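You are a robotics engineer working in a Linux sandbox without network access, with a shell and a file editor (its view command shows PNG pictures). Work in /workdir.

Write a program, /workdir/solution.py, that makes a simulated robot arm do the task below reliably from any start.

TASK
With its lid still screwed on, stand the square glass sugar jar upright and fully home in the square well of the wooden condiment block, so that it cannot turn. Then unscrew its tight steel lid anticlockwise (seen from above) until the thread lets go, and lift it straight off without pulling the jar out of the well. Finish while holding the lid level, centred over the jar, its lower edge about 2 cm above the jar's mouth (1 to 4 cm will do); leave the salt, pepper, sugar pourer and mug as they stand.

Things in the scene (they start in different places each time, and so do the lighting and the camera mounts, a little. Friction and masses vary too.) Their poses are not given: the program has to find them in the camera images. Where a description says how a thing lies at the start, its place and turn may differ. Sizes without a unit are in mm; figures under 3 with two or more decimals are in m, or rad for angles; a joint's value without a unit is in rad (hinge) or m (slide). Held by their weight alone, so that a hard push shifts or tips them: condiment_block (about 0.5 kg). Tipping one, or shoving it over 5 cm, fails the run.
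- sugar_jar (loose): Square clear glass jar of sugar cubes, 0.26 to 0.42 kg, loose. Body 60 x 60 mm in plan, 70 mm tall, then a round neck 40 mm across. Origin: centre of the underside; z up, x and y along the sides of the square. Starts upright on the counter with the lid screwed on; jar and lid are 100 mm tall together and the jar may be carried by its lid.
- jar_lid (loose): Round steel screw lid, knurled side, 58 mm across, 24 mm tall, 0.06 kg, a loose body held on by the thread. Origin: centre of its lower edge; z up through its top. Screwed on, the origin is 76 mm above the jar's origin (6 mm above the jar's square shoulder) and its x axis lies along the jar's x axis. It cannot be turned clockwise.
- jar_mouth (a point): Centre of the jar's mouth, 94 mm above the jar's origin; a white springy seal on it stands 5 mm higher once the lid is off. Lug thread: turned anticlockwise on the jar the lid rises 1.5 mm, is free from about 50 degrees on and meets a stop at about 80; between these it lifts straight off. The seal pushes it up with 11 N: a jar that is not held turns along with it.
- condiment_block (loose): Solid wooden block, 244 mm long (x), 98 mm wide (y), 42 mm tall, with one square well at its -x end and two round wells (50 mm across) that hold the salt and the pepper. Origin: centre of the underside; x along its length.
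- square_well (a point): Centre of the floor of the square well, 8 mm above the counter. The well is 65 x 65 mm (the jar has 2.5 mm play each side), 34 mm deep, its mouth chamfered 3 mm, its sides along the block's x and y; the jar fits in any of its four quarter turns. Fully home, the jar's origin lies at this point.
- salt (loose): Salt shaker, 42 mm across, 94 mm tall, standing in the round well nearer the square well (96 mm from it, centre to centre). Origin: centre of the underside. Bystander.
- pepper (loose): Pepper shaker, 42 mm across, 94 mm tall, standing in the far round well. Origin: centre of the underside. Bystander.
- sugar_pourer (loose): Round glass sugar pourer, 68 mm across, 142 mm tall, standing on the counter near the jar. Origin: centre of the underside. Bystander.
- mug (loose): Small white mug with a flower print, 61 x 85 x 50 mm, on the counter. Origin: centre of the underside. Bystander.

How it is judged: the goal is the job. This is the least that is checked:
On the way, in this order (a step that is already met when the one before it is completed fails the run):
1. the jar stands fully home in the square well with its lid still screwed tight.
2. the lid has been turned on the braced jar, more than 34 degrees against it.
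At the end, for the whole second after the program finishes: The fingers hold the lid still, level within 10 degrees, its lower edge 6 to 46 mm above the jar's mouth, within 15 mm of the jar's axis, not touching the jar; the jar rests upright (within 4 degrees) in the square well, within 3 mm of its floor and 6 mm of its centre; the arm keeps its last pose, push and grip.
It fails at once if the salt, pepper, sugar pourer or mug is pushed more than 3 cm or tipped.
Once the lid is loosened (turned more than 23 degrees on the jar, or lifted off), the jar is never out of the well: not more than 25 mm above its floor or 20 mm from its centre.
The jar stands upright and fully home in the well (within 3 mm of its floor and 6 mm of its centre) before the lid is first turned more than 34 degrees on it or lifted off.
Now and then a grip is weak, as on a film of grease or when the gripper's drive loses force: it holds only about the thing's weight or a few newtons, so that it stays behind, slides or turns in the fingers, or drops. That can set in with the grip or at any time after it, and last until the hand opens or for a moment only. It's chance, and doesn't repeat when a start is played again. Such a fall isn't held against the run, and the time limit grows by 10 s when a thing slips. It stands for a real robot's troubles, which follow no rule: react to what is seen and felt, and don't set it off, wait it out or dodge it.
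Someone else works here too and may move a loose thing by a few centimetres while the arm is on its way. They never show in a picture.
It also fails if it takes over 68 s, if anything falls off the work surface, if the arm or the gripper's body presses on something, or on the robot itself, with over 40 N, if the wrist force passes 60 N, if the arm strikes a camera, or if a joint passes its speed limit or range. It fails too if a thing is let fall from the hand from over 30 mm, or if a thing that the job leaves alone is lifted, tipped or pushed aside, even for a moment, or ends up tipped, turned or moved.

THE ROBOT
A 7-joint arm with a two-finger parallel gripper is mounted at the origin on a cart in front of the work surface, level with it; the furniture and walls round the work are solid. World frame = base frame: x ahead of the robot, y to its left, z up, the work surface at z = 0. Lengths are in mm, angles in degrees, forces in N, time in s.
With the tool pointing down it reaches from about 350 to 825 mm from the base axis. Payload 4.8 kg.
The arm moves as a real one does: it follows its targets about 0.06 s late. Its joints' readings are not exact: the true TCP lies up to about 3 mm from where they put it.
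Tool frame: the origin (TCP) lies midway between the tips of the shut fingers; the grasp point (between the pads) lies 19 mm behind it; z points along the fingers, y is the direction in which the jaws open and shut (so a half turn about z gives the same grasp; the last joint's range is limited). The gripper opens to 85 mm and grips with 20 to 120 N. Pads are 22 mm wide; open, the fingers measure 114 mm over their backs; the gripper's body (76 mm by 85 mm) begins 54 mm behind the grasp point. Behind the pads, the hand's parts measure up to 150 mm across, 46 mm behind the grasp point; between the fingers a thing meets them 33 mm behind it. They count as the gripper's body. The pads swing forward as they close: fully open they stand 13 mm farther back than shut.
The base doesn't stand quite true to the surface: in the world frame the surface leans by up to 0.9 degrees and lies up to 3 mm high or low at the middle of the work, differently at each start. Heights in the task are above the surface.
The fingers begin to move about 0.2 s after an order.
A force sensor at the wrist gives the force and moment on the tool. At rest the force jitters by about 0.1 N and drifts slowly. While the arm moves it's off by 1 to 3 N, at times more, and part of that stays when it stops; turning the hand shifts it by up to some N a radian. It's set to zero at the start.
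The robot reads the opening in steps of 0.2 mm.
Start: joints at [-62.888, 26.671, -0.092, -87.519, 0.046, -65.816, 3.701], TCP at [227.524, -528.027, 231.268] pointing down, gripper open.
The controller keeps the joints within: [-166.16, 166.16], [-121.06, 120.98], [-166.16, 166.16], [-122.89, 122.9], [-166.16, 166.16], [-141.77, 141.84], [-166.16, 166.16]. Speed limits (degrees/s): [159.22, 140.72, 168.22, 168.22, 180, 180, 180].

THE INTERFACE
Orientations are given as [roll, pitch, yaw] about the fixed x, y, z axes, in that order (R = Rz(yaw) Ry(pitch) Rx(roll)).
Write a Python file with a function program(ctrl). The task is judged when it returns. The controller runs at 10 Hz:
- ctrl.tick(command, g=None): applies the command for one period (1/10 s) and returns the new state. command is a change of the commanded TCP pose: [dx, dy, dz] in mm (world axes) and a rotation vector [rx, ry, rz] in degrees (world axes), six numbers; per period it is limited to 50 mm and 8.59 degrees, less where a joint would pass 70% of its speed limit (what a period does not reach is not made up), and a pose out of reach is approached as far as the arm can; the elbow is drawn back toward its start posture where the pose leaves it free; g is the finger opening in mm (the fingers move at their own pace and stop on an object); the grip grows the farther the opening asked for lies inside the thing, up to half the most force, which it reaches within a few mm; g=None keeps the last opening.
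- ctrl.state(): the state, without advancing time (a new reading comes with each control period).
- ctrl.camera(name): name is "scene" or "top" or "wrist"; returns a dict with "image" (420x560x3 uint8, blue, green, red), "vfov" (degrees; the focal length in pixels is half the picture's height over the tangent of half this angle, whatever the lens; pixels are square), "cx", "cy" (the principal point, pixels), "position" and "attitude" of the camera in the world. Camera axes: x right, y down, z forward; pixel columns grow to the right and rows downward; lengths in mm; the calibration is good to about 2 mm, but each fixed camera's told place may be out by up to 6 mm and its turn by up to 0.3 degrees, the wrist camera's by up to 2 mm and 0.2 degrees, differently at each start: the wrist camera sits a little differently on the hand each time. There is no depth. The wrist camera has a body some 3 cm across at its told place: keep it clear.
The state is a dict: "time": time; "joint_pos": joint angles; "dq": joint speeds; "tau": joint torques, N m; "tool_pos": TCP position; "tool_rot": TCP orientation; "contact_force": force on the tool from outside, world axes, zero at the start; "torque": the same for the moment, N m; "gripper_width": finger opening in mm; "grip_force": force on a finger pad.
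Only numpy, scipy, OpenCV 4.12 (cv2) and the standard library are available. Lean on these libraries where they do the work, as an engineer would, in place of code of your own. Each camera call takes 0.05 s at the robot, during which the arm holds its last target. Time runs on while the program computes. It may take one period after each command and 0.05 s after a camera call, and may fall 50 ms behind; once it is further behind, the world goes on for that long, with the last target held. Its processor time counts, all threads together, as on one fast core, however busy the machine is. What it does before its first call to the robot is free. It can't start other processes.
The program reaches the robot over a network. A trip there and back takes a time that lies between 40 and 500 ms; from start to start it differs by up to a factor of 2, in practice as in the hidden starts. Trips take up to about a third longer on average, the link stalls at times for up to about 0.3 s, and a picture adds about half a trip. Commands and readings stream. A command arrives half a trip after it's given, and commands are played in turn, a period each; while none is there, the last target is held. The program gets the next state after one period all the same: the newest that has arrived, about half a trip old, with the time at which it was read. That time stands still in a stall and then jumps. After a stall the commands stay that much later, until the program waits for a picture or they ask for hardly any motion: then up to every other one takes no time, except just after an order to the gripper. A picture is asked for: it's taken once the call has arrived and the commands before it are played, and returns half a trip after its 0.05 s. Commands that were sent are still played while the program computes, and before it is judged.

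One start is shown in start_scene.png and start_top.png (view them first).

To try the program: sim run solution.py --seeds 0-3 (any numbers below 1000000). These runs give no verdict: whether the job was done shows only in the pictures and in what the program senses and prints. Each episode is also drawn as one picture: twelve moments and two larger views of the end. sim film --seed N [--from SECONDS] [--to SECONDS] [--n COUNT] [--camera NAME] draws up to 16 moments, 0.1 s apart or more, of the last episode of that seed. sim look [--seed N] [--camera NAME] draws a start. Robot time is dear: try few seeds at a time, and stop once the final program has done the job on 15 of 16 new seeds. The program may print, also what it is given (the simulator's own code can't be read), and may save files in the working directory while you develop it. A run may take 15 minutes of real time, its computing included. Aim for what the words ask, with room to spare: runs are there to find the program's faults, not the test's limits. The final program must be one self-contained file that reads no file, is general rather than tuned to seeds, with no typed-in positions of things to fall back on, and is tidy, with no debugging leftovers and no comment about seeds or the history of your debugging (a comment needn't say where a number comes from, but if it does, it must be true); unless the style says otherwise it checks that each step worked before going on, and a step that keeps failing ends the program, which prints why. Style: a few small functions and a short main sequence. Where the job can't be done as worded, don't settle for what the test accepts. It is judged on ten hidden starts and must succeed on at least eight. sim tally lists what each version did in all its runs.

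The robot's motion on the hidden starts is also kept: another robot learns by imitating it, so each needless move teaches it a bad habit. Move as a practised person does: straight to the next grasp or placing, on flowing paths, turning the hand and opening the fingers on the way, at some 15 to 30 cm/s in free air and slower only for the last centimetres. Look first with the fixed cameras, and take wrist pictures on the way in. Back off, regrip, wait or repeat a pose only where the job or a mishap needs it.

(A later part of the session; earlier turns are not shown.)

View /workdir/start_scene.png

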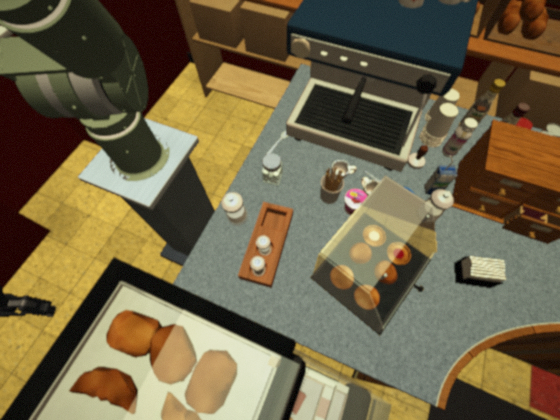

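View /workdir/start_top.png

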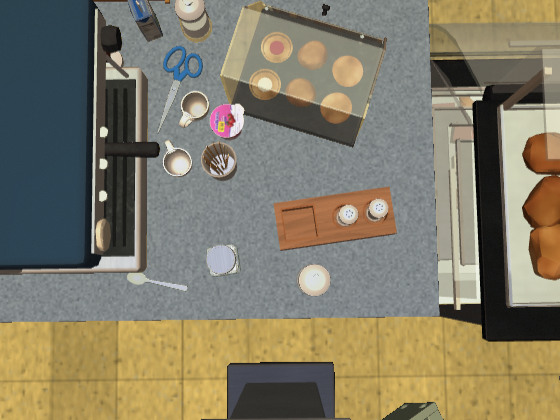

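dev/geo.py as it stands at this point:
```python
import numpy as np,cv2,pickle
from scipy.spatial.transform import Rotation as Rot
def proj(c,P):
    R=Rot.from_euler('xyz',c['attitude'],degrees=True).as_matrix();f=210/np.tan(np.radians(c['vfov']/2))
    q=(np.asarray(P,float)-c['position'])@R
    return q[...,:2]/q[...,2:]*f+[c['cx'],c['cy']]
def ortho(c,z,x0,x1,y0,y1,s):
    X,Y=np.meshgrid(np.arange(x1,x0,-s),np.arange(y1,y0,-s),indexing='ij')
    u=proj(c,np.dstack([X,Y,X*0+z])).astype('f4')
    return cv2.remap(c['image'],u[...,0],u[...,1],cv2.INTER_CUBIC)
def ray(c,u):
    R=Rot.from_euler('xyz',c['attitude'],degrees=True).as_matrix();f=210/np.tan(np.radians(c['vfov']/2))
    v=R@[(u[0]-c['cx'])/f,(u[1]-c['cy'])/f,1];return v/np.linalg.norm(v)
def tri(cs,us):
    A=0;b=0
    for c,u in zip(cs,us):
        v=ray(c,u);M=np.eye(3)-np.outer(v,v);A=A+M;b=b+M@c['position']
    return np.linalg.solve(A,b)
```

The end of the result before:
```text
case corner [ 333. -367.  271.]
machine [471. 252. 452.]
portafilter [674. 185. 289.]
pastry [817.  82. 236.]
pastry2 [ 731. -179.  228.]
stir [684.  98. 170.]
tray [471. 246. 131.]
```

```bash
cd /workdir/dev; cat > v0.py <<'E'
import numpy as np, cv2, pickle
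from scipy.spatial.transform import Rotation as Rot

class View:
    def __init__(s,c):
        s.c=c; s.image=c['image']; s.pos=np.array(c['position'],float)
        s.R=Rot.from_euler('xyz',c['attitude'],degrees=True).as_matrix()
        s.f=210/np.tan(np.radians(c['vfov']/2)); s.pp=np.array([c['cx'],c['cy']])
        im=cv2.GaussianBlur(s.image.astype('f4'),(0,0),.7)
        gx,gy=cv2.Sobel(im,-1,1,0,scale=1/8),cv2.Sobel(im,-1,0,1,scale=1/8)
        s.J=np.dstack([(gx*gx).mean(2),(gx*gy).mean(2),(gy*gy).mean(2)])
    def project(s,P):
        q=(P-s.pos)@s.R
        return q[...,:2]/q[...,2:]*s.f+s.pp
    def plane(s,u,z):
        d=np.c_[(u-s.pp)/s.f,np.ones(len(u))]@s.R.T
        return s.pos+d*((z-s.pos[2])/d[:,2:])
    def resp(s,model,poses):
        poses=np.atleast_2d(poses)
        a=np.radians(poses[:,3])[:,None,None];c,sn=np.cos(a),np.sin(a)
        m=model[None]
        P=np.stack([c*m[...,0]-sn*m[...,1],sn*m[...,0]+c*m[...,1],m[...,2]+0*c],-1)+poses[:,None,None,:3]
        u=s.project(P).astype('f4');t=u[:,:,1]-u[:,:,0];t/=np.linalg.norm(t,axis=-1,keepdims=True)+1e-9
        J=cv2.remap(s.J,np.ascontiguousarray(u[:,:,0]),None,cv2.INTER_LINEAR)
        tx,ty=t[...,0],t[...,1]
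        ac=J[...,0]*ty*ty-2*J[...,1]*tx*ty+J[...,2]*tx*tx
        al=J[...,0]+J[...,2]-ac
        r=np.sqrt(abs(ac))-np.sqrt(abs(al))
        return r/(abs(r)+6)
def ring(r,z,n=32):
    a=np.linspace(0,2*np.pi,n,endpoint=False)[:,None]+[0,.01]
    return np.stack([r*np.cos(a),r*np.sin(a),z+0*a],-1)
def square(h,z,ts):
    o=[]
    for k in range(4):
        R=Rot.from_euler('z',90*k,degrees=True)
        o+=[R.apply([[h,t,z],[h,t+.5,z]]) for t in ts]
    return np.array(o)
def grid(*ax): return np.stack(np.meshgrid(*ax,indexing='ij'),-1).reshape(-1,len(ax))
def find_block(v):
    h=cv2.cvtColor(v.image,cv2.COLOR_BGR2HSV)
    m=cv2.inRange(h,(4,110,50),(18,255,255))
    best=None
    for c in cv2.findContours(m,cv2.RETR_EXTERNAL,cv2.CHAIN_APPROX_NONE)[0]:
        if len(c)<100: continue
        ctr,sz,an=cv2.minAreaRect(v.plane(c[:,0].astype(float),42)[:,:2].astype('f4'))
        if sz[0]<sz[1]: sz=sz[::-1];an+=90
        e=abs(sz[0]-244)+abs(sz[1]-98)
        if best is None or e<best[0]: best=(e,ctr,(an%180)-180,sz)
    return best
def find_jar(v):
    G=grid(np.arange(380,680,2.5),np.arange(-280,230,2.5),[0],[0])
    sc=v.resp(ring(29,100,20),G).mean(1)
    out=[]
    for _ in range(6):
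        p=G[sc.argmax()]; sc[np.linalg.norm(G[:,:2]-p[:2],axis=1)<25]=-1
        H=p+grid(np.arange(-3,3.1,1),np.arange(-3,3.1,1),[0],np.arange(0,90,3))
        a=v.resp(ring(29,100,20),H).mean(1);b=v.resp(square(30,70,[-24,-20,-16,16,20,24]),H).mean(1)
        i=(a+b).argmax();out.append((a[i]+b[i],a[i],b[i],H[i]))
    return sorted(out,key=lambda o:-o[0])
if __name__=='__main__':
    import time
    np.set_printoptions(precision=2,suppress=True)
    for i in range(12):
        t=time.process_time();v=View(pickle.load(open(f'../data/c{i}.pkl','rb'))['top'])
        b=find_block(v);j=find_jar(v)
        print(i,np.r_[b[0],b[1],b[2],b[3]],np.r_[j[0]],np.r_[j[1]],round(time.process_time()-t,2))
E
python3 v0.py
```

```text
0 [   2.43  578.78 -101.23 -104.19  244.55   99.88] [  1.11   0.52   0.59 464.5  -81.5    0.    60.  ] [  0.85   0.64   0.22 442.5   50.     0.    45.  ] 0.34
1 [   1.27  603.61 -141.79  -77.07  242.97   98.24] [  1.07   0.55   0.52 449.   120.     0.    87.  ] [  0.92   0.67   0.24 460.5  -57.5    0.    33.  ] 0.13
2 [   0.81  579.94 -103.53  -87.57  243.35   98.16] [  1.05   0.49   0.56 471.5   70.5    0.    39.  ] [  0.88   0.67   0.22 679.5  183.5    0.    12.  ] 0.12
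3 [   1.51  591.9  -123.19 -101.84  243.88   99.39] [  1.02   0.69   0.34 485.5  103.     0.    63.  ] [  0.99   0.39   0.59 468.5  -70.     0.    12.  ] 0.12
4 [   2.88  567.82 -102.91  -96.41  241.46   97.66] [  1.16   0.46   0.7  446.   -84.5    0.    27.  ] [  1.11   0.77   0.34 455.   131.     0.    54.  ] 0.12
5 [   3.8   627.86 -146.16 -102.24  242.17   99.97] [  1.09   0.5    0.59 453.5  120.     0.    81.  ] [  1.02   0.76   0.26 480.   -77.5    0.    66.  ] 0.13
6 [   1.39  608.16 -135.55  -93.38  242.76   97.85] [  1.04   0.72   0.32 438.5  111.5    0.    18.  ] [   0.98    0.37    0.6   484.   -123.      0.     18.  ] 0.12
7 [   1.89  559.63 -137.56  -97.73  242.2    97.91] [  1.12   0.47   0.66 446.5   87.5    0.     3.  ] [  1.06   0.78   0.28 451.   -63.5    0.    60.  ] 0.12
8 [  1.95 593.03 -69.97 -82.13 243.12  99.07] [  1.17   0.47   0.7  450.5  -67.5    0.    24.  ] [  1.06   0.77   0.29 465.    96.5    0.     0.  ] 0.12
9 [  1.62 586.73 -99.31 -81.75 243.22  98.83] [  1.23   0.59   0.65 428.5   65.5    0.    87.  ] [  1.     0.72   0.28 425.   -88.5    0.    69.  ] 0.12
10 [   2.11  594.47 -171.4  -100.21  243.14   99.26] [  1.07   0.48   0.59 465.   114.     0.    33.  ] [  0.88   0.67   0.22 466.   -42.5    0.    78.  ] 0.13
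11 [   0.78  525.37 -158.81 -103.45  243.36   98.14] [  1.18   0.56   0.62 508.5   45.     0.     9.  ] [  0.97   0.72   0.24 676.5  180.     0.    54.  ] 0.12
```

```bash
cd /workdir/dev; sed '/^if __name__/,$d' v0.py > ex1.py; cat >> ex1.py <<'E'
from scipy.special import comb
def program(ctrl):
    import os,time
    pics=[];log=[]
    s=ctrl.state(); cur=np.r_[s['tool_pos'],s['tool_rot'][2]]
    def tick(p,g=None):
        nonlocal cur,s
        d=p-cur;cur=p.copy();s=ctrl.tick([*d[:3],0,0,d[3]],g);log.append((cur.copy(),s))
    def move(pts,T,g=None):
        P=np.array([cur]+pts,float);n=len(P)-1
        for t in np.linspace(0,1,int(T*10)+1)[1:]:
            u=t*t*(3-2*t);tick(sum(comb(n,k)*u**k*(1-u)**(n-k)*P[k] for k in range(n+1)),g)
    def pic(n='wrist'):
        c=ctrl.camera(n);c['s']=ctrl.state();c['cmd']=cur.copy();pics.append(c);return View(c)
    v=pic('top');b=find_block(v);j=max([o for o in find_jar(v) if o[1]>.25],key=lambda o:o[2])[3]
    by=b[2];well=np.array(b[1])-75*np.array([np.cos(np.radians(by)),np.sin(np.radians(by))])
    yaw=(j[3]+135)%90-135
    print(b,j,well,yaw)
    move([[240,-250,290,-80],[j[0],j[1],190,yaw]],3.2);pic()
    move([[j[0],j[1],135,yaw]],.6);pic()
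    move([[j[0],j[1],77,yaw]],1);pic()
    for i in range(10): tick(cur,40)
    pic()
    move([[j[0],j[1],190,yaw],[*well,190,by],[*well,140,by]],2.5);pic()
    for i in range(3): tick(cur)
    f0=s['contact_force']
    while cur[2]>78:
        tick(cur-[0,0,1.5 if cur[2]>92 else .5,0])
        if s['contact_force'][2]-f0[2]>10: break
    for i in range(4): tick(cur)
    pic()
    if cur[2]<95:
        for i in range(50):
            tick(cur+[0,0,0,1.5])
            if np.linalg.norm(s['contact_force'])>40: break
        pic()
        for i in range(30):
            tick(cur+[0,0,1.5,0])
        pic();pic('scene')
    pickle.dump((pics,log),open(f'/workdir/data/e_{int(j[0])}_{int(j[1])}.pkl','wb'))
E
cd ..; sim run dev/ex1.py --seeds 0-1; ls data
```

```text
seed 0: ran (14.05 s, 0.25 s of it while the program computed)
  peaks (forces smoothed over 0.04 s; joint_speed as a share of its limit): {'wrist_N': 30.89, 'joint_speed': 0.34}
  printed:
    (2.4313278198242188, (578.7794189453125, -101.22514343261719), -104.19149780273438, (244.55331420898438, 99.87801361083984)) [464.5 -81.5   0.   60. ] [597.16668339 -28.51401288] -120.0
seed 1: ran (14.16 s, 0.23 s of it while the program computed)
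  peaks (forces smoothed over 0.04 s; joint_speed as a share of its limit): {'wrist_N': 37.76, 'joint_speed': 0.36}
  printed:
    (1.2657470703125, (603.6060791015625, -141.78916931152344), -77.07423782348633, (242.9735107421875, 98.2392578125)) [449. 120.   0.  87.] [586.8294506  -68.68961571] -93.0
seed 0 drawn, picture: /workdir/pics/film_14_0.png
seed 1 drawn, picture: /workdir/pics/film_14_1.png
2 run
c0.pkl
c1.pkl
c10.pkl
c11.pkl
c2.pkl
c3.pkl
c4.pkl
c5.pkl
c6.pkl
c7.pkl
c8.pkl
c9.pkl
e_449_120.pkl
e_464_-81.pkl
```

```bash
cd /workdir/dev; python3 -c "
from geo import *
np.set_printoptions(precision=1,suppress=True,linewidth=200)
I=[]
for f in ('e_464_-81','e_449_120'):
  p,l=pickle.load(open(f'../data/{f}.pkl','rb'))
  I+=[c['image'] for c in p[1:7]]
  for c,s in l[46:]: print(round(s['time'],2),c,s['tool_pos'],s['tool_rot'],s['contact_force'],s['torque']*10,round(s['gripper_width'],1),round(s['grip_force']))
cv2.imwrite('../m.png',np.vstack([np.hstack(I[i:i+3]) for i in range(0,12,3)]))"
```

View /workdir/m.png

View /workdir/pics/film_14_0.png

```text
5.64 [ 464.5  -81.5   78.6 -120. ] [463.4 -81.8  87.7] [ 179.8   -0.1 -120. ] [ 5.3 -4.5 -0.5] [-1.6 -2.   0.1] 85.4 0
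5.74 [ 464.5  -81.5   77.  -120. ] [463.7 -81.9  82. ] [ 179.8   -0.1 -120. ] [ 6.4 -4.8  0.3] [-1.6 -2.1  0.2] 85.4 0
6.1 [ 464.5  -81.5   77.  -120. ] [463.9 -81.9  76.9] [ 179.9   -0.  -120. ] [ 6.  -4.3 -0.1] [-1.5 -2.1  0.2] 85.4 0
6.2 [ 464.5  -81.5   77.  -120. ] [463.9 -81.9  76.9] [ 179.9   -0.  -120. ] [ 6.  -4.5 -0.1] [-1.5 -2.1  0.1] 85.4 0
6.3 [ 464.5  -81.5   77.  -120. ] [463.7 -81.7  76.9] [ 179.9   -0.  -120. ] [ 5.8 -4.6 -0.2] [-1.4 -2.2  0.1] 85.4 0
6.4 [ 464.5  -81.5   77.  -120. ] [463.2 -81.9  77.1] [ 179.9   -0.  -120. ] [ 6.  -4.5 -0.3] [-1.4 -2.1  0.2] 77.7 0
6.5 [ 464.5  -81.5   77.  -120. ] [462.9 -81.8  77.2] [ 179.9   -0.  -120. ] [ 5.9 -4.4 -0.1] [-1.5 -2.1  0.1] 63.9 0
6.6 [ 464.5  -81.5   77.  -120. ] [462.7 -81.8  77.4] [ 179.9   -0.  -120. ] [ 8.7 -4.3 10.4] [-1.6 -7.4  0.2] 55.3 65
6.7 [ 464.5  -81.5   77.  -120. ] [462.5 -81.8  77.5] [ 179.9   -0.  -120. ] [ 9.1 -4.5 10.3] [-2.4 -7.8  0.3] 55.3 65
6.8 [ 464.5  -81.5   77.  -120. ] [462.1 -81.8  77.6] [ 179.9   -0.  -120. ] [ 8.7 -4.5 10.3] [-2.3 -7.7  0.1] 55.3 65
6.9 [ 464.5  -81.5   77.  -120. ] [461.9 -81.8  77.8] [ 180.   -0. -120.] [ 8.6 -4.6 10.4] [-2.4 -7.6  0.2] 55.3 65
7.0 [ 464.5  -81.5   77.  -120. ] [461.9 -81.7  78. ] [ 180.   -0. -120.] [ 4.6 -4.4  2.5] [-2.5 -0.4  0.1] 55.3 64
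7.37 [ 464.5  -81.5   78.6 -120. ] [463.8 -82.   77.6] [-180.    0. -120.] [ 4.6 -3.8 10.1] [-0.9  0.7 -0. ] 55.5 65
7.47 [ 464.6  -81.4   83.1 -120. ] [463.8 -82.   77.6] [-180.    0. -120.] [ 4.7 -3.9 10.2] [-0.8  0.6  0.1] 55.5 65
7.57 [ 465.1  -81.3   89.9 -119.9] [463.7 -82.   77.9] [-180.   -0. -120.] [ 9.2 -5.4  5.6] [-3.8 -7.4  0.2] 55.3 64
7.67 [ 466.3  -80.8   98.7 -119.8] [461.6 -81.6  79.6] [ 179.6   -0.2 -120. ] [ 5.4 -4.2 -5.7] [-1.3 -2.   0.2] 55.3 64
7.77 [ 468.5  -79.9  108.7 -119.5] [461.6 -81.3  85.9] [ 179.5   -0.2 -119.9] [ 5.4 -4.1 -5.2] [-1.4 -1.9  0.1] 55.3 64
7.87 [ 472.1  -78.5  119.3 -119.1] [464.5 -80.7  96.9] [ 179.7   -0.1 -119.8] [ 6.1 -4.4 -4.2] [-1.5 -2.1  0.2] 55.3 64
7.97 [ 477.2  -76.4  129.9 -118.5] [468.7 -79.4 109.9] [ 180.     0.1 -119.6] [ 5.7 -4.4 -4.1] [-1.6 -2.   0.1] 55.3 64
8.07 [ 484.   -73.7  140.  -117.7] [473.1 -77.6 122.5] [-179.9    0.3 -119.4] [ 5.3 -3.3 -4.2] [-1.1 -1.9  0.2] 55.3 64
8.17 [ 492.4  -70.4  149.2 -116.7] [477.9 -77.4 133.8] [-179.8    0.3 -118.9] [ 4.6 -4.8 -3.8] [-1.8 -1.6  0.1] 55.3 64
8.27 [ 502.2  -66.4  157.1 -115.5] [484.3 -75.6 143.6] [-179.8    0.2 -118.1] [ 5.7 -4.4 -4.4] [-1.7 -1.5  0.1] 55.3 64
8.37 [ 513.2  -62.   163.4 -114.2] [492.8 -71.8 152.4] [-179.8    0.1 -117. ] [ 4.7 -5.4 -5. ] [-1.5 -1.2  0. ] 55.3 64
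8.47 [ 524.9  -57.4  168.  -112.8] [503.9 -67.  161.4] [-179.7    0.2 -115.6] [ 4.7 -4.2 -4.3] [-1.1 -1.7  0. ] 55.3 64
8.57 [ 536.8  -52.6  170.8 -111.4] [515.7 -62.4 169.4] [-179.5    0.3 -114.3] [ 6.  -4.2 -4.7] [-1.2 -1.7 -0.1] 55.3 64
8.67 [ 548.5  -48.   171.9 -110. ] [527.5 -57.9 174.7] [-179.4    0.3 -112.9] [ 5.3 -4.4 -4.8] [-1.1 -1.5  0. ] 55.3 64
8.77 [ 559.4  -43.6  171.5 -108.7] [539.4 -53.  177.2] [-179.5    0.3 -111.5] [ 6.5 -3.4 -4.2] [-1.1 -1.7  0. ] 55.3 64
8.87 [ 569.3  -39.7  169.6 -107.5] [551.  -48.3 177.8] [-179.5    0.2 -110.1] [ 4.6 -3.1 -4.8] [-0.8 -1.7  0. ] 55.3 64
8.97 [ 577.7  -36.3  166.6 -106.5] [561.8 -44.  176.1] [-179.6    0.2 -108.7] [ 4.6 -4.2 -3. ] [-0.9 -1.9 -0. ] 55.3 64
9.07 [ 584.5  -33.6  162.8 -105.7] [571.1 -39.8 172.1] [-179.8    0.1 -107.5] [ 4.4 -3.4 -3.7] [-0.8 -1.7  0. ] 55.3 64
9.17 [ 589.6  -31.5  158.4 -105.1] [578.8 -36.4 167.1] [-180.     0.  -106.5] [ 5.3 -2.8 -4.5] [-0.6 -1.9  0. ] 55.3 64
9.27 [ 593.2  -30.1  153.9 -104.7] [584.9 -33.8 162.2] [ 179.9   -0.  -105.7] [ 5.6 -2.6 -4.2] [-0.5 -2.1  0.1] 55.3 64
9.36 [ 595.4  -29.2  149.6 -104.4] [588.5 -32.  158.2] [ 179.8   -0.  -105.1] [ 5.4 -2.  -4.4] [-0.6 -2.2  0.1] 55.3 64
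9.45 [ 596.6  -28.8  145.7 -104.3] [590.6 -30.8 154.5] [ 179.6   -0.1 -104.7] [ 4.1 -2.6 -4. ] [-0.8 -0.9  0. ] 55.3 64
9.57 [ 597.   -28.6  142.7 -104.2] [594.4 -29.7 150. ] [ 179.8   -0.  -104.4] [ 5.  -2.8 -4.2] [-0.7 -1.9 -0. ] 55.3 64
9.67 [ 597.2  -28.5  140.7 -104.2] [596.1 -28.9 146.3] [ 179.9   -0.  -104.2] [ 4.6 -3.2 -4. ] [-0.8 -1.7 -0.1] 55.3 64
9.77 [ 597.2  -28.5  140.  -104.2] [597.4 -28.  143.5] [ 180.     0.  -104.1] [ 4.5 -2.4 -4.4] [-0.8 -1.8 -0.1] 55.3 64
10.12 [ 597.2  -28.5  140.  -104.2] [598.5 -28.7 141.2] [-179.9   -0.  -104.1] [ 4.7 -2.2 -4.3] [-0.8 -1.5  0.1] 55.3 64
10.22 [ 597.2  -28.5  140.  -104.2] [598.5 -29.  141.3] [-179.9   -0.  -104.1] [ 4.5 -2.1 -4.1] [-0.5 -1.7  0. ] 55.3 64
10.32 [ 597.2  -28.5  140.  -104.2] [598.3 -29.8 141.4] [-179.9   -0.1 -104.1] [ 4.8 -2.5 -4.1] [-0.7 -1.7 -0. ] 55.3 64
10.43 [ 597.2  -28.5  138.5 -104.2] [598.1 -30.3 141.5] [-179.9   -0.2 -104.1] [ 4.8 -2.5 -4.1] [-0.7 -1.6 -0. ] 55.3 64
10.53 [ 597.2  -28.5  137.  -104.2] [597.9 -29.8 141.5] [-179.9   -0.1 -104.1] [ 4.3 -2.4 -3.8] [-0.6 -1.3 -0. ] 55.3 64
10.62 [ 597.2  -28.5  135.5 -104.2] [598.6 -29.3 140.6] [-179.8   -0.  -104.1] [ 4.9 -2.7 -3.9] [-0.6 -1.7 -0. ] 55.3 64
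10.72 [ 597.2  -28.5  134.  -104.2] [598.8 -29.2 139. ] [-179.8    0.  -104.1] [ 4.7 -2.7 -3.5] [-0.8 -1.6  0. ] 55.3 64
10.82 [ 597.2  -28.5  132.5 -104.2] [599.1 -29.1 136.9] [-179.8    0.  -104.2] [ 4.5 -3.  -4.2] [-0.7 -1.6 -0.1] 55.3 64
10.93 [ 597.2  -28.5  131.  -104.2] [599.4 -29.  135.4] [-179.8    0.  -104.2] [ 4.6 -2.7 -4.5] [-0.7 -1.5  0.1] 55.3 64
11.03 [ 597.2  -28.5  129.5 -104.2] [598.9 -29.  133.7] [-179.9    0.  -104.2] [ 4.8 -2.8 -4.1] [-0.6 -1.7  0. ] 55.3 64
11.12 [ 597.2  -28.5  128.  -104.2] [597.9 -29.  131.9] [-179.9    0.  -104.2] [ 4.2 -2.8 -4.5] [-0.7 -1.3 -0. ] 55.3 64
11.22 [ 597.2  -28.5  126.5 -104.2] [597.6 -29.  130.3] [-180.     0.  -104.2] [ 4.5 -2.5 -4.4] [-0.8 -1.4 -0. ] 55.3 64
11.32 [ 597.2  -28.5  125.  -104.2] [597.6 -29.  128.9] [-180.     0.  -104.2] [ 4.2 -2.9 -4.5] [-0.7 -1.6  0. ] 55.3 64
11.43 [ 597.2  -28.5  123.5 -104.2] [597.5 -28.9 127.2] [-180.     0.  -104.2] [ 4.6 -2.9 -4.9] [-0.7 -1.6 -0. ] 55.3 64
11.53 [ 597.2  -28.5  122.  -104.2] [597.4 -28.9 125.5] [-180.     0.  -104.2] [ 4.5 -2.6 -4.6] [-0.7 -1.6  0. ] 55.3 64
11.62 [ 597.2  -28.5  120.5 -104.2] [597.3 -28.9 124. ] [-180.     0.  -104.2] [ 4.4 -2.6 -4. ] [-0.6 -1.7 -0.1] 55.3 64
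11.72 [ 597.2  -28.5  119.  -104.2] [597.3 -29.  122.5] [-180.     0.  -104.2] [ 4.9 -2.7 -4. ] [-0.8 -1.8  0. ] 55.3 64
11.82 [ 597.2  -28.5  117.5 -104.2] [597.4 -29.  121.1] [-180.     0.  -104.2] [ 4.5 -2.6 -4.2] [-0.8 -1.7  0. ] 55.3 64
11.93 [ 597.2  -28.5  116.  -104.2] [597.3 -29.1 119.6] [ 180.    -0.  -104.2] [ 3.  -4.   4.4] [-2.1  1.5 -0.4] 55.3 65
12.03 [ 597.2  -28.5  114.5 -104.2] [597.5 -29.5 118.6] [-180.    -0.  -104.2] [ 1.5 -6.  10.5] [-5.2  3.8 -0. ] 55.3 66
12.12 [ 597.2  -28.5  114.5 -104.2] [597.7 -30.  117.6] [-179.9   -0.1 -104.2] [ 1.  -7.1 15.7] [-7.2  5.2 -0.1] 55.3 66
12.22 [ 597.2  -28.5  114.5 -104.2] [597.7 -30.7 116.7] [-179.9   -0.1 -104.3] [ -2.7 -10.1  30.6] [-11.6  10.9   0.1] 55.3 68
12.32 [ 597.2  -28.5  114.5 -104.2] [597.6 -31.3 116.6] [-179.9   -0.1 -104.3] [-2.1 -8.6 27.7] [-8.7  9.7  0.1] 55.3 68
12.43 [ 597.2  -28.5  114.5 -104.2] [597.5 -31.3 116.6] [-179.9   -0.2 -104.2] [-1.9 -8.6 26.9] [-9.1  9.2  0. ] 55.3 68
5.68 [449.  120.   78.6 -93. ] [448.2 119.2  88.7] [179.8  -0.1 -93. ] [-2.1 -0.6 -0.5] [-0.1  0.1 -0.3] 85.4 0
5.78 [449. 120.  77. -93.] [448.5 119.3  83.3] [179.9  -0.  -93. ] [-2.3 -0.5 -0.1] [-0.   0.  -0.2] 85.4 0
6.16 [449. 120.  77. -93.] [447.7 119.   76.4] [179.8  -0.1 -93. ] [-2.3 -0.8  0.1] [ 0.1  0.1 -0.4] 85.4 0
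6.26 [449. 120.  77. -93.] [447.7 119.   76.4] [179.8  -0.1 -93. ] [-2.5 -0.8  0.1] [ 0.   0.1 -0.3] 85.4 0
6.36 [449. 120.  77. -93.] [447.1 119.2  76.4] [179.8  -0.  -93. ] [-2.5 -0.5 -0.2] [-0.   0.  -0.4] 85.4 0
6.45 [449. 120.  77. -93.] [446.4 118.6  76.7] [179.8  -0.1 -93. ] [-2.2 -0.8 -0.1] [-0.1  0.1 -0.3] 79.9 0
6.55 [449. 120.  77. -93.] [446.3 118.3  77.1] [179.9  -0.1 -93. ] [-0.8 -0.6  1.2] [-0.3 -2.7 -0.2] 66.2 1
6.66 [449. 120.  77. -93.] [448.3 119.2  78.4] [-179.9    0.   -93. ] [-2.2 -1.1 -2.1] [-0.5  0.8 -0.3] 55.1 66
6.75 [449. 120.  77. -93.] [449.4 119.8  78.8] [-179.8    0.1  -93. ] [-2.  -0.5 -4.4] [ 0.6 -0.1 -0.4] 55.0 65
6.85 [449. 120.  77. -93.] [449.6 119.9  78.4] [-179.8    0.1  -93. ] [-2.   0.1  0.7] [ 0.8  0.5 -0.5] 55.1 66
6.96 [449. 120.  77. -93.] [450.  119.9  77.9] [-179.8    0.1  -93. ] [-4.9 -0.1 10.7] [ 0.2  5.9 -0.4] 55.1 67
7.05 [449. 120.  77. -93.] [450.2 119.9  77.8] [-179.8    0.1  -93. ] [-4.6 -0.5 10.6] [ 0.   6.2 -0.3] 55.1 67
7.42 [449.  120.   78.6 -93. ] [450.4 119.9  77.9] [-179.8    0.1  -93. ] [-4.9 -1.  10.6] [-0.6  6.  -0.3] 55.1 67
7.52 [449.1 119.8  83.1 -93. ] [450.5 119.9  77.9] [-179.8    0.1  -93. ] [-4.9 -1.  10.7] [-0.7  6.  -0.4] 55.1 67
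7.63 [449.6 119.1  89.9 -92.9] [450.  119.8  78.5] [-179.9    0.   -93. ] [-1.8 -1.  -5. ] [-0.3 -0.7 -0.2] 55.0 65
7.72 [450.9 117.5  98.7 -92.8] [447.6 118.8  79.9] [179.7  -0.1 -93. ] [-2.2 -0.9 -5.2] [ 0.4  0.5 -0.2] 55.0 65
7.83 [453.2 114.3 108.7 -92.5] [446.9 117.8  85.4] [179.5  -0.2 -92.9] [-3.3  0.2 -4.6] [ 0.6  0.4 -0.3] 55.0 65
7.92 [456.9 109.2 119.3 -92.1] [449.  117.2  95.9] [179.6  -0.1 -92.7] [-2.7 -1.6 -4.5] [-0.1  0.2 -0.3] 55.0 65
8.03 [462.2 101.9 129.9 -91.5] [452.9 116.3 110.1] [-180.     0.   -92.1] [-3.3  0.8 -4.7] [ 1.2  0.3 -0.3] 55.0 65
8.12 [469.3  92.3 140.  -90.7] [457.2 112.1 121.8] [-179.8    0.1  -91.7] [-1.8 -0.1 -4.5] [ 1.1  0.5 -0.4] 55.0 65
8.23 [478.   80.3 149.2 -89.7] [463.4 103.1 133.8] [-179.7    0.1  -91.1] [-2.9  0.2 -5.2] [ 0.6  0.5 -0.4] 55.0 65
8.33 [488.2  66.3 157.1 -88.5] [470.3  92.7 143.4] [-179.8    0.1  -90.4] [-3.  -0.5 -4.5] [ 0.8  0.6 -0.2] 55.0 65
8.43 [499.6  50.7 163.4 -87.2] [478.   81.4 151.5] [-179.8    0.1  -89.6] [-2.1 -0.4 -4.4] [ 0.7  0.7 -0.3] 55.0 65
8.53 [511.7  34.1 168.  -85.8] [488.3  66.7 160.4] [-179.7    0.2  -88.6] [-2.8 -0.3 -5.5] [ 0.5  0.8 -0.3] 55.0 65
8.63 [524.1  17.2 170.8 -84.3] [501.3  48.7 170. ] [-179.4    0.2  -87.4] [-2.2 -0.3 -4.3] [-0.1  0.6 -0.3] 55.1 65
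8.73 [536.2   0.6 171.9 -82.9] [513.8  32.3 175.9] [-179.2    0.3  -86.1] [-1.1 -1.2 -4.8] [ 0.   0.4 -0.2] 55.1 65
8.82 [547.6 -15.  171.5 -81.6] [525.   17.5 178.4] [-179.2    0.3  -84.9] [-1.3 -1.6 -4.7] [ 0.3  0.6 -0.2] 55.0 65
8.93 [557.8 -29.  169.6 -80.4] [537.    0.5 179. ] [-179.3    0.3  -83.5] [-2.4 -0.6 -5.3] [-0.4  0.3 -0.3] 55.0 65
9.03 [566.6 -41.  166.6 -79.4] [549.2 -16.7 177.9] [-179.4    0.2  -82.1] [-1.3 -1.3 -5.1] [-0.5  0.3 -0.3] 55.0 65
9.13 [573.6 -50.6 162.8 -78.6] [559.4 -30.9 175.7] [-179.4    0.2  -81. ] [-1.4 -0.8 -4. ] [-0.6  0.1 -0.1] 55.0 65
9.23 [579.  -57.9 158.4 -78. ] [568.1 -43.  172.5] [-179.4    0.2  -80. ] [-0.4 -1.  -4. ] [-0.5  0.1 -0.2] 55.0 65
9.32 [582.7 -63.  153.9 -77.6] [574.7 -52.1 168.7] [-179.4    0.1  -79.2] [-1.  -1.1 -4.2] [-0.8 -0.2 -0.3] 55.0 65
9.43 [585.  -66.1 149.6 -77.3] [579.6 -59.5 162.4] [-179.7    0.1  -78.3] [-0.5 -0.9 -4.3] [-0.9 -0.4 -0.1] 55.0 65
9.53 [586.2 -67.8 145.7 -77.1] [580.8 -63.3 155.9] [179.8   0.2 -77.7] [-1.5 -0.3 -4.9] [-0.2  0.1 -0.2] 55.0 65
9.62 [586.7 -68.5 142.7 -77.1] [583.1 -66.  150.8] [179.8   0.1 -77.4] [-0.7 -1.  -4.3] [-0.1 -0.3 -0.2] 55.0 65
9.72 [586.8 -68.7 140.7 -77.1] [585.  -67.9 146.4] [179.8   0.1 -77.2] [-0.4 -0.8 -4.9] [-0.  -0.2 -0.1] 55.0 65
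9.83 [586.8 -68.7 140.  -77.1] [586.5 -68.5 143.5] [179.9   0.1 -77.1] [-0.7 -0.7 -4.7] [-0.   0.1 -0.1] 55.0 65
10.2 [586.8 -68.7 140.  -77.1] [588.4 -68.5 141.7] [-179.9    0.   -77. ] [-0.7 -0.6 -4.6] [ 0.2  0.1 -0.1] 55.0 65
10.3 [586.8 -68.7 140.  -77.1] [588.4 -68.5 141.7] [-179.8    0.   -77. ] [-0.8 -0.5 -4.8] [ 0.1  0.1 -0.1] 55.0 65
10.41 [586.8 -68.7 140.  -77.1] [588.5 -68.5 141.7] [-179.8    0.   -77. ] [-0.8 -0.5 -4.7] [ 0.1  0.2 -0.1] 55.0 65
10.51 [586.8 -68.7 138.5 -77.1] [588.3 -68.9 141.6] [-179.9   -0.   -77. ] [-0.3 -0.4 -4.7] [ 0.2  0.1 -0.1] 55.0 65
10.61 [586.8 -68.7 137.  -77.1] [587.8 -70.1 141.2] [-179.9   -0.1  -77.1] [-0.4 -0.4 -4.9] [ 0.1  0.1 -0.1] 55.0 65
10.7 [586.8 -68.7 135.5 -77.1] [588.4 -70.9 140.4] [-179.9   -0.1  -77.1] [-0.8 -0.5 -4.4] [ 0.2 -0.  -0.2] 55.0 65
10.8 [586.8 -68.7 134.  -77.1] [588.8 -71.5 139. ] [-179.8   -0.2  -77.2] [-1.  -0.1 -4.7] [ 0.1  0.2 -0.2] 55.0 65
10.91 [586.8 -68.7 132.5 -77.1] [589.1 -71.6 137.3] [-179.8   -0.2  -77.1] [-0.3 -0.3 -4.3] [-0.  -0.1 -0.1] 55.0 65
11.01 [586.8 -68.7 131.  -77.1] [588.1 -71.1 135.2] [-180.    -0.2  -77.1] [-0.9 -0.4 -4.7] [ 0.3  0.2 -0.1] 55.0 65
11.11 [586.8 -68.7 129.5 -77.1] [587.4 -70.5 133.4] [180.   -0.2 -77. ] [-0.9 -0.5 -4.6] [-0.3  0.3 -0.2] 55.0 65
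11.21 [586.8 -68.7 128.  -77.1] [587.2 -69.6 131.8] [-180.    -0.1  -77. ] [-0.9 -0.4 -4.4] [ 0.5  0.2 -0.1] 55.0 65
11.3 [586.8 -68.7 126.5 -77.1] [587.3 -69.4 130.6] [-180.    -0.1  -77. ] [-0.9 -0.4 -4.8] [ 0.2  0.1 -0.1] 55.0 65
11.41 [586.8 -68.7 125.  -77.1] [587.2 -69.3 128.9] [-180.    -0.   -77.1] [-0.5 -0.4 -5.1] [ 0.   0.1 -0.1] 55.0 65
11.51 [586.8 -68.7 123.5 -77.1] [587.1 -69.3 127.2] [-180.    -0.   -77.1] [-0.5 -0.8 -4.9] [ 0.1  0.1 -0.1] 55.0 65
11.6 [586.8 -68.7 122.  -77.1] [587.  -69.2 125.8] [180.   -0.  -77.1] [-1.  -0.3 -4.8] [ 0.2  0.  -0.2] 55.0 65
11.7 [586.8 -68.7 120.5 -77.1] [587.  -69.2 124.3] [180.   -0.  -77.1] [-1.  -0.6 -5.1] [ 0.2  0.2 -0.2] 55.0 65
11.8 [586.8 -68.7 119.  -77.1] [587.  -69.2 122.8] [-180.    -0.   -77.1] [-0.8 -0.3 -4.8] [ 0.2  0.2 -0.1] 55.0 65
11.9 [586.8 -68.7 117.5 -77.1] [587.  -69.2 121.3] [-180.     0.   -77.1] [-0.9 -0.3 -4.4] [ 0.1  0.2 -0.2] 55.0 65
12.0 [586.8 -68.7 116.  -77.1] [587.  -69.1 119.8] [180.    0.  -77.1] [-0.4 -0.9 -4.9] [ 0.1  0.1 -0.1] 55.0 65
12.11 [586.8 -68.7 114.5 -77.1] [587.3 -69.3 118.4] [-180.    -0.   -77.1] [-1.1 -0.8 10.1] [-0.7  1.9 -0.2] 55.1 67
12.2 [586.8 -68.7 114.5 -77.1] [587.7 -69.5 117.7] [-179.9   -0.1  -77.1] [-2.1 -0.6 11.1] [-0.6  4.3  0. ] 55.1 67
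12.31 [586.8 -68.7 114.5 -77.1] [588.2 -69.9 116.9] [-179.9   -0.1  -77.1] [-3.3 -1.1 35.6] [-1.6  8.9 -0.1] 55.1 70
12.4 [586.8 -68.7 114.5 -77.1] [588.4 -70.1 116.9] [-179.9   -0.1  -77.1] [-2.3  0.6 38.5] [ 2.2  7.  -0.1] 55.1 70
12.5 [586.8 -68.7 114.5 -77.1] [588.3 -70.1 116.9] [-179.9   -0.1  -77.1] [-2.6  0.3 37.5] [ 1.3  7.5 -0.2] 55.1 70
```

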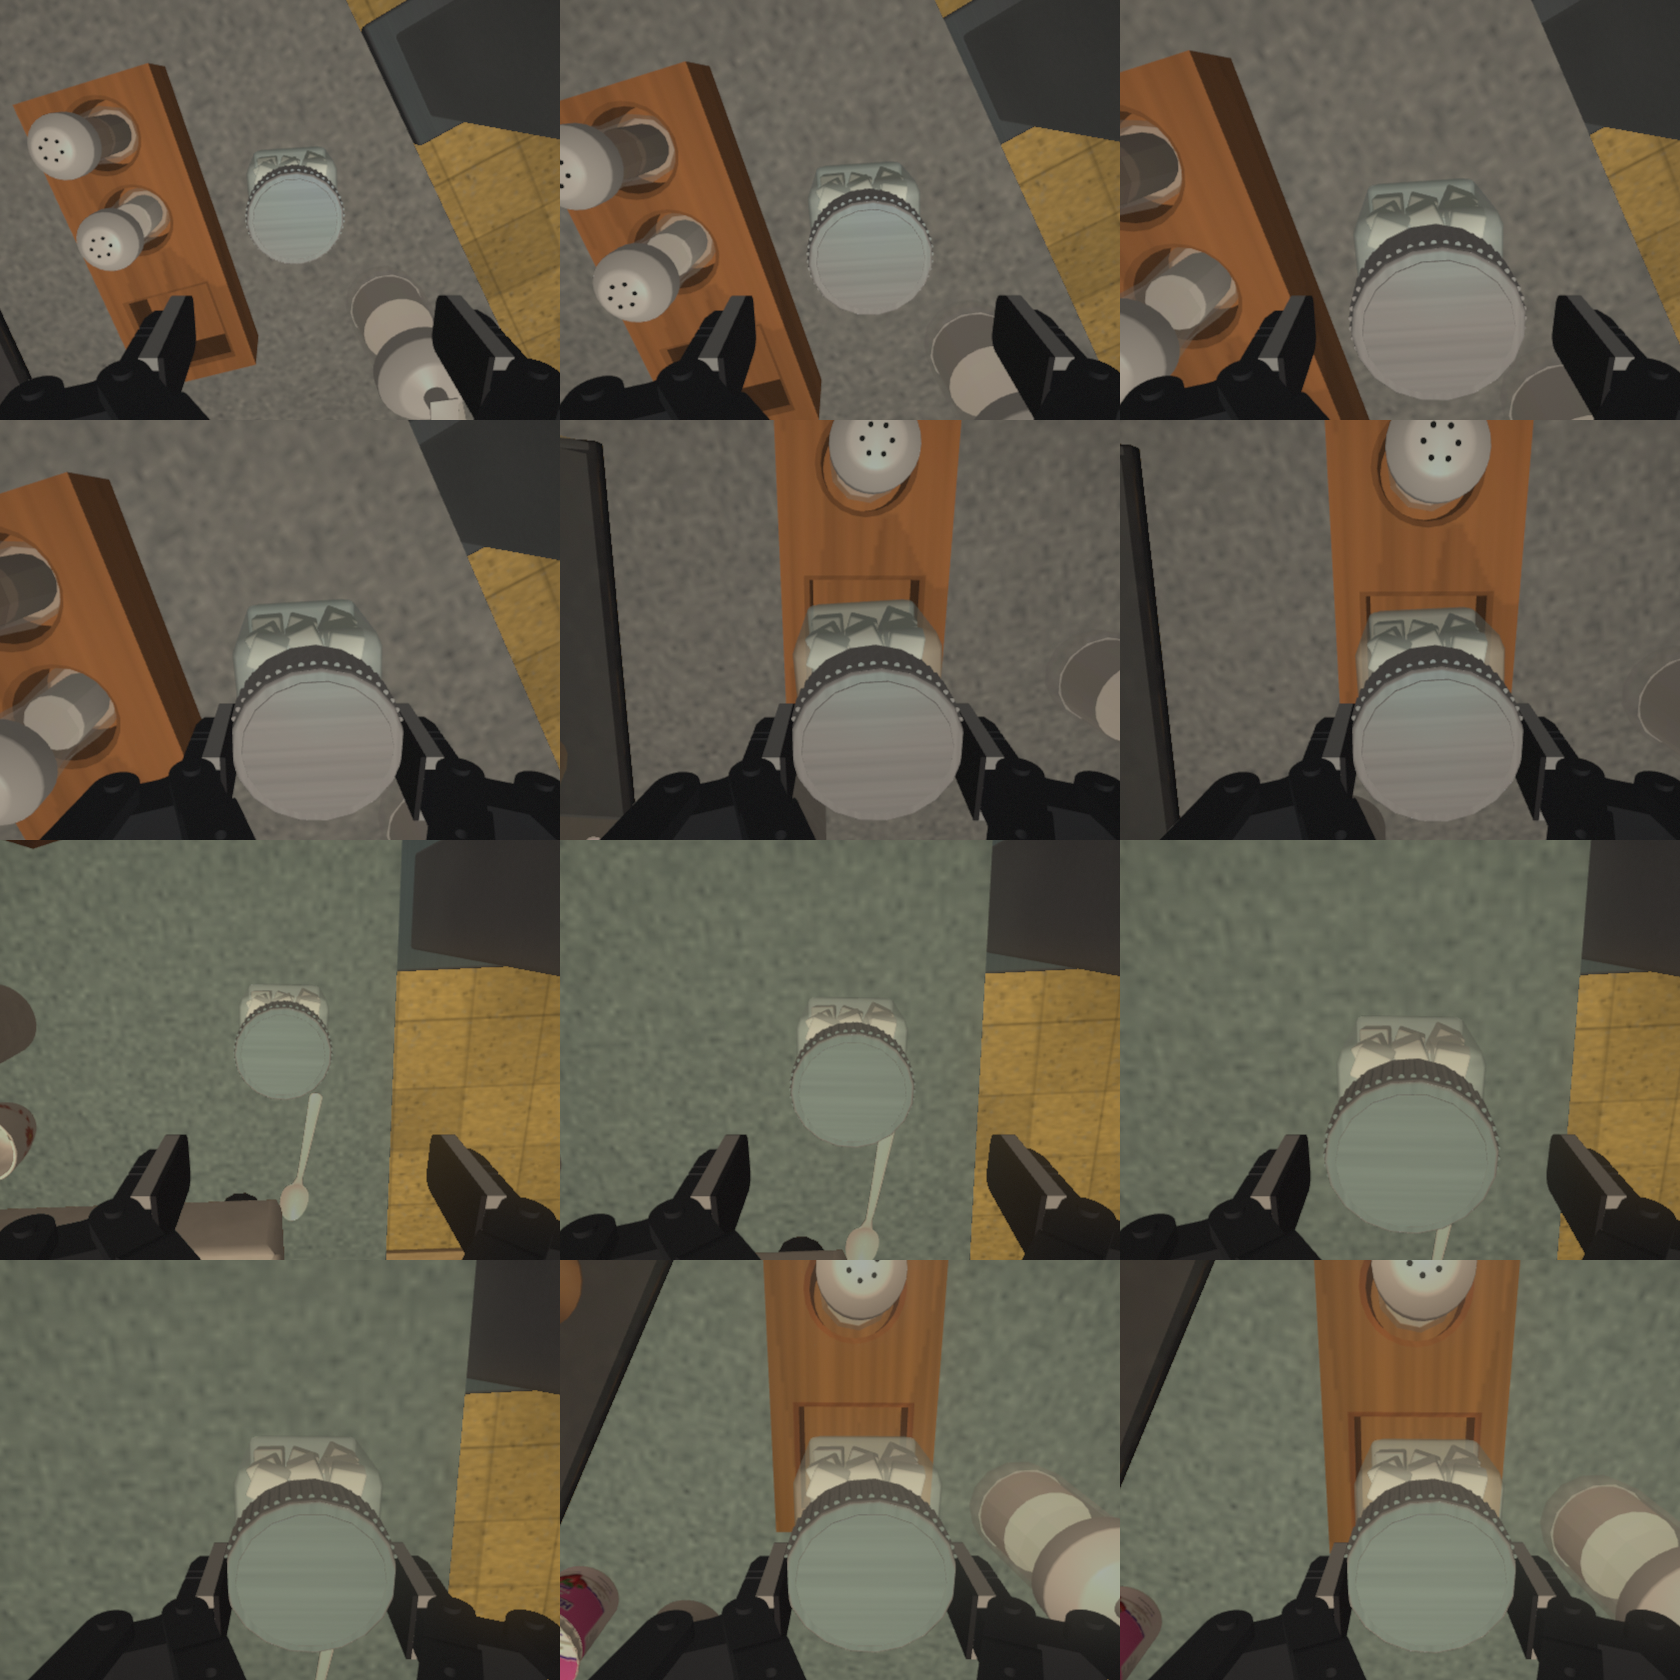

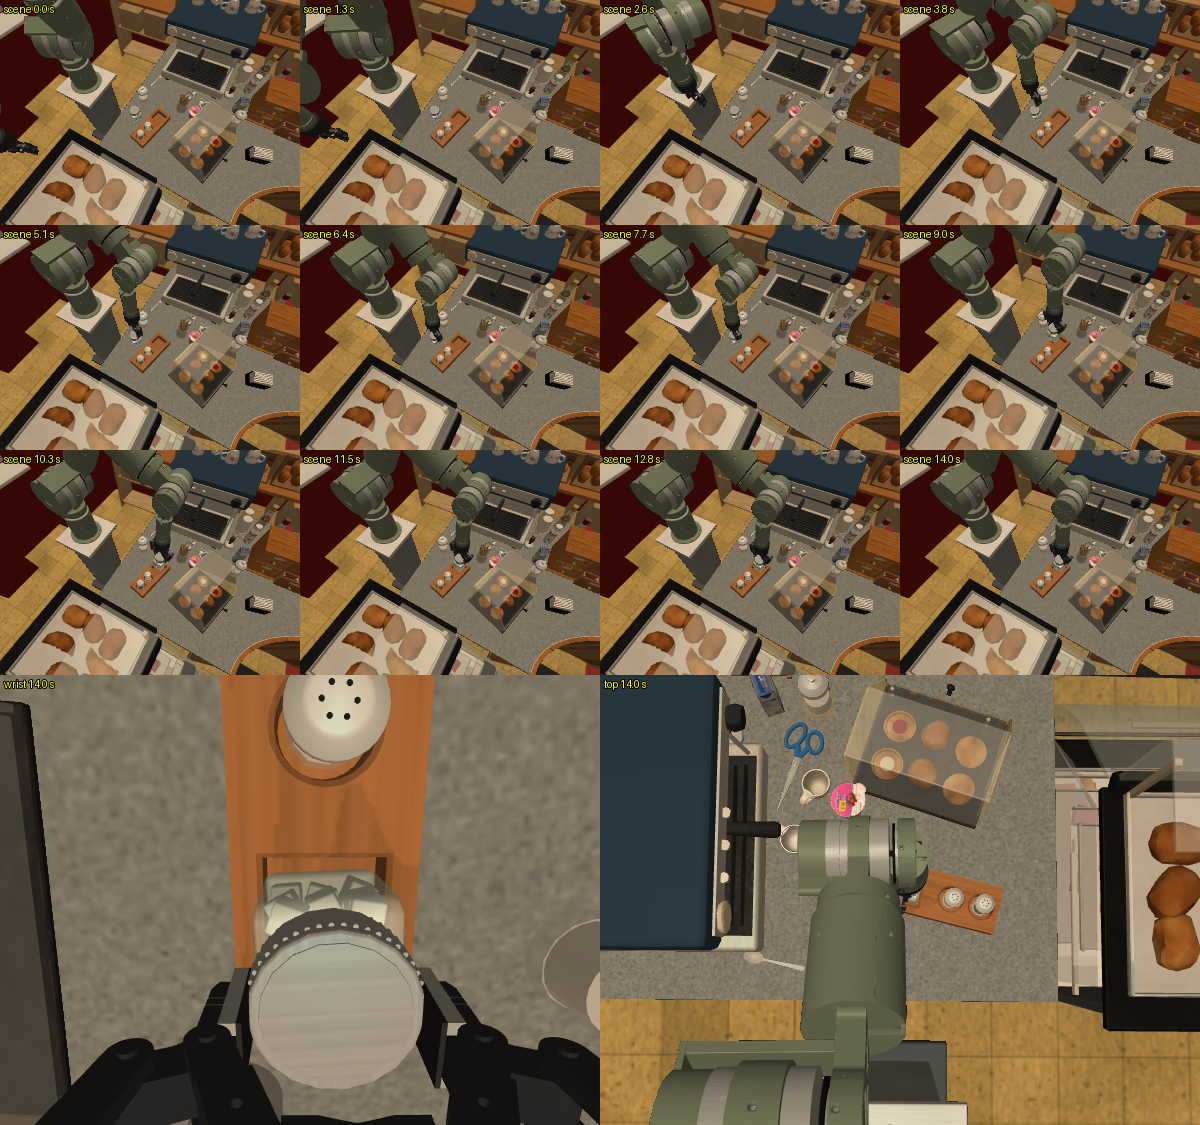

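```bash
cd /workdir/dev; cat > t1.py <<'E'
from v0 import *
np.set_printoptions(precision=1,suppress=True,linewidth=200)
I=[]
for f in ('e_464_-81','e_449_120'):
  p,l=pickle.load(open(f'../data/{f}.pkl','rb'))
  for c in p[1:6]: print(c['position'],c['attitude'],c['s']['tool_pos'],c['cmd'],c['s']['time'])
  for k,(x,y,w) in ((1,(200,110,180)),(2,(210,130,200)),(5,(170,120,300))):
    I.append(cv2.resize(cv2.convertScaleAbs(p[k]['image'][y:y+w,x:x+w],alpha=1.5),(640,640),interpolation=cv2.INTER_CUBIC))
cv2.imwrite('../m.png',np.vstack([np.hstack(I[i:i+3]) for i in range(0,6,3)]))
E
python3 t1.py
```

View /workdir/m.png

```text
[ 431.9 -152.7  334.6] [162.2  -0.1 150.1] [463.3 -80.8 190.7] [ 464.5  -81.5  190.  -120. ] 3.8833
[ 436.4 -155.2  278.8] [162.6  -0.2 150. ] [464.2 -82.8 132.9] [ 464.5  -81.5  135.  -120. ] 4.7417
[ 434.8 -154.1  220.9] [162.4  -0.1 150. ] [463.9 -81.9  76.9] [ 464.5  -81.5   77.  -120. ] 6.0
[ 433.1 -154.   221.3] [162.3  -0.  150. ] [463.8 -82.   77.8] [ 464.5  -81.5   77.  -120. ] 7.2667
[ 590.1 -104.7  284.6] [162.3   0.  166. ] [598.6 -27.9 141.2] [ 597.2  -28.5  140.  -104.2] 10.025
[453.2  42.3 334.4] [162.2  -0.1 177.2] [447.9 119.8 190.1] [449. 120. 190. -93.] 3.9083
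[457.1  41.8 279.2] [162.4  -0.2 176.9] [449.2 118.6 133. ] [449. 120. 135. -93.] 4.7833
[455.2  41.7 220.8] [162.4  -0.2 177. ] [447.7 119.   76.4] [449. 120.  77. -93.] 6.0583
[456.4  42.  221.2] [162.3   0.2 177. ] [450.4 119.9  77.9] [449. 120.  77. -93.] 7.325
[ 615.5 -141.5  285.3] [ 162.3    0.1 -167. ] [588.3 -68.5 141.7] [586.8 -68.7 140.  -77.1] 10.1
```

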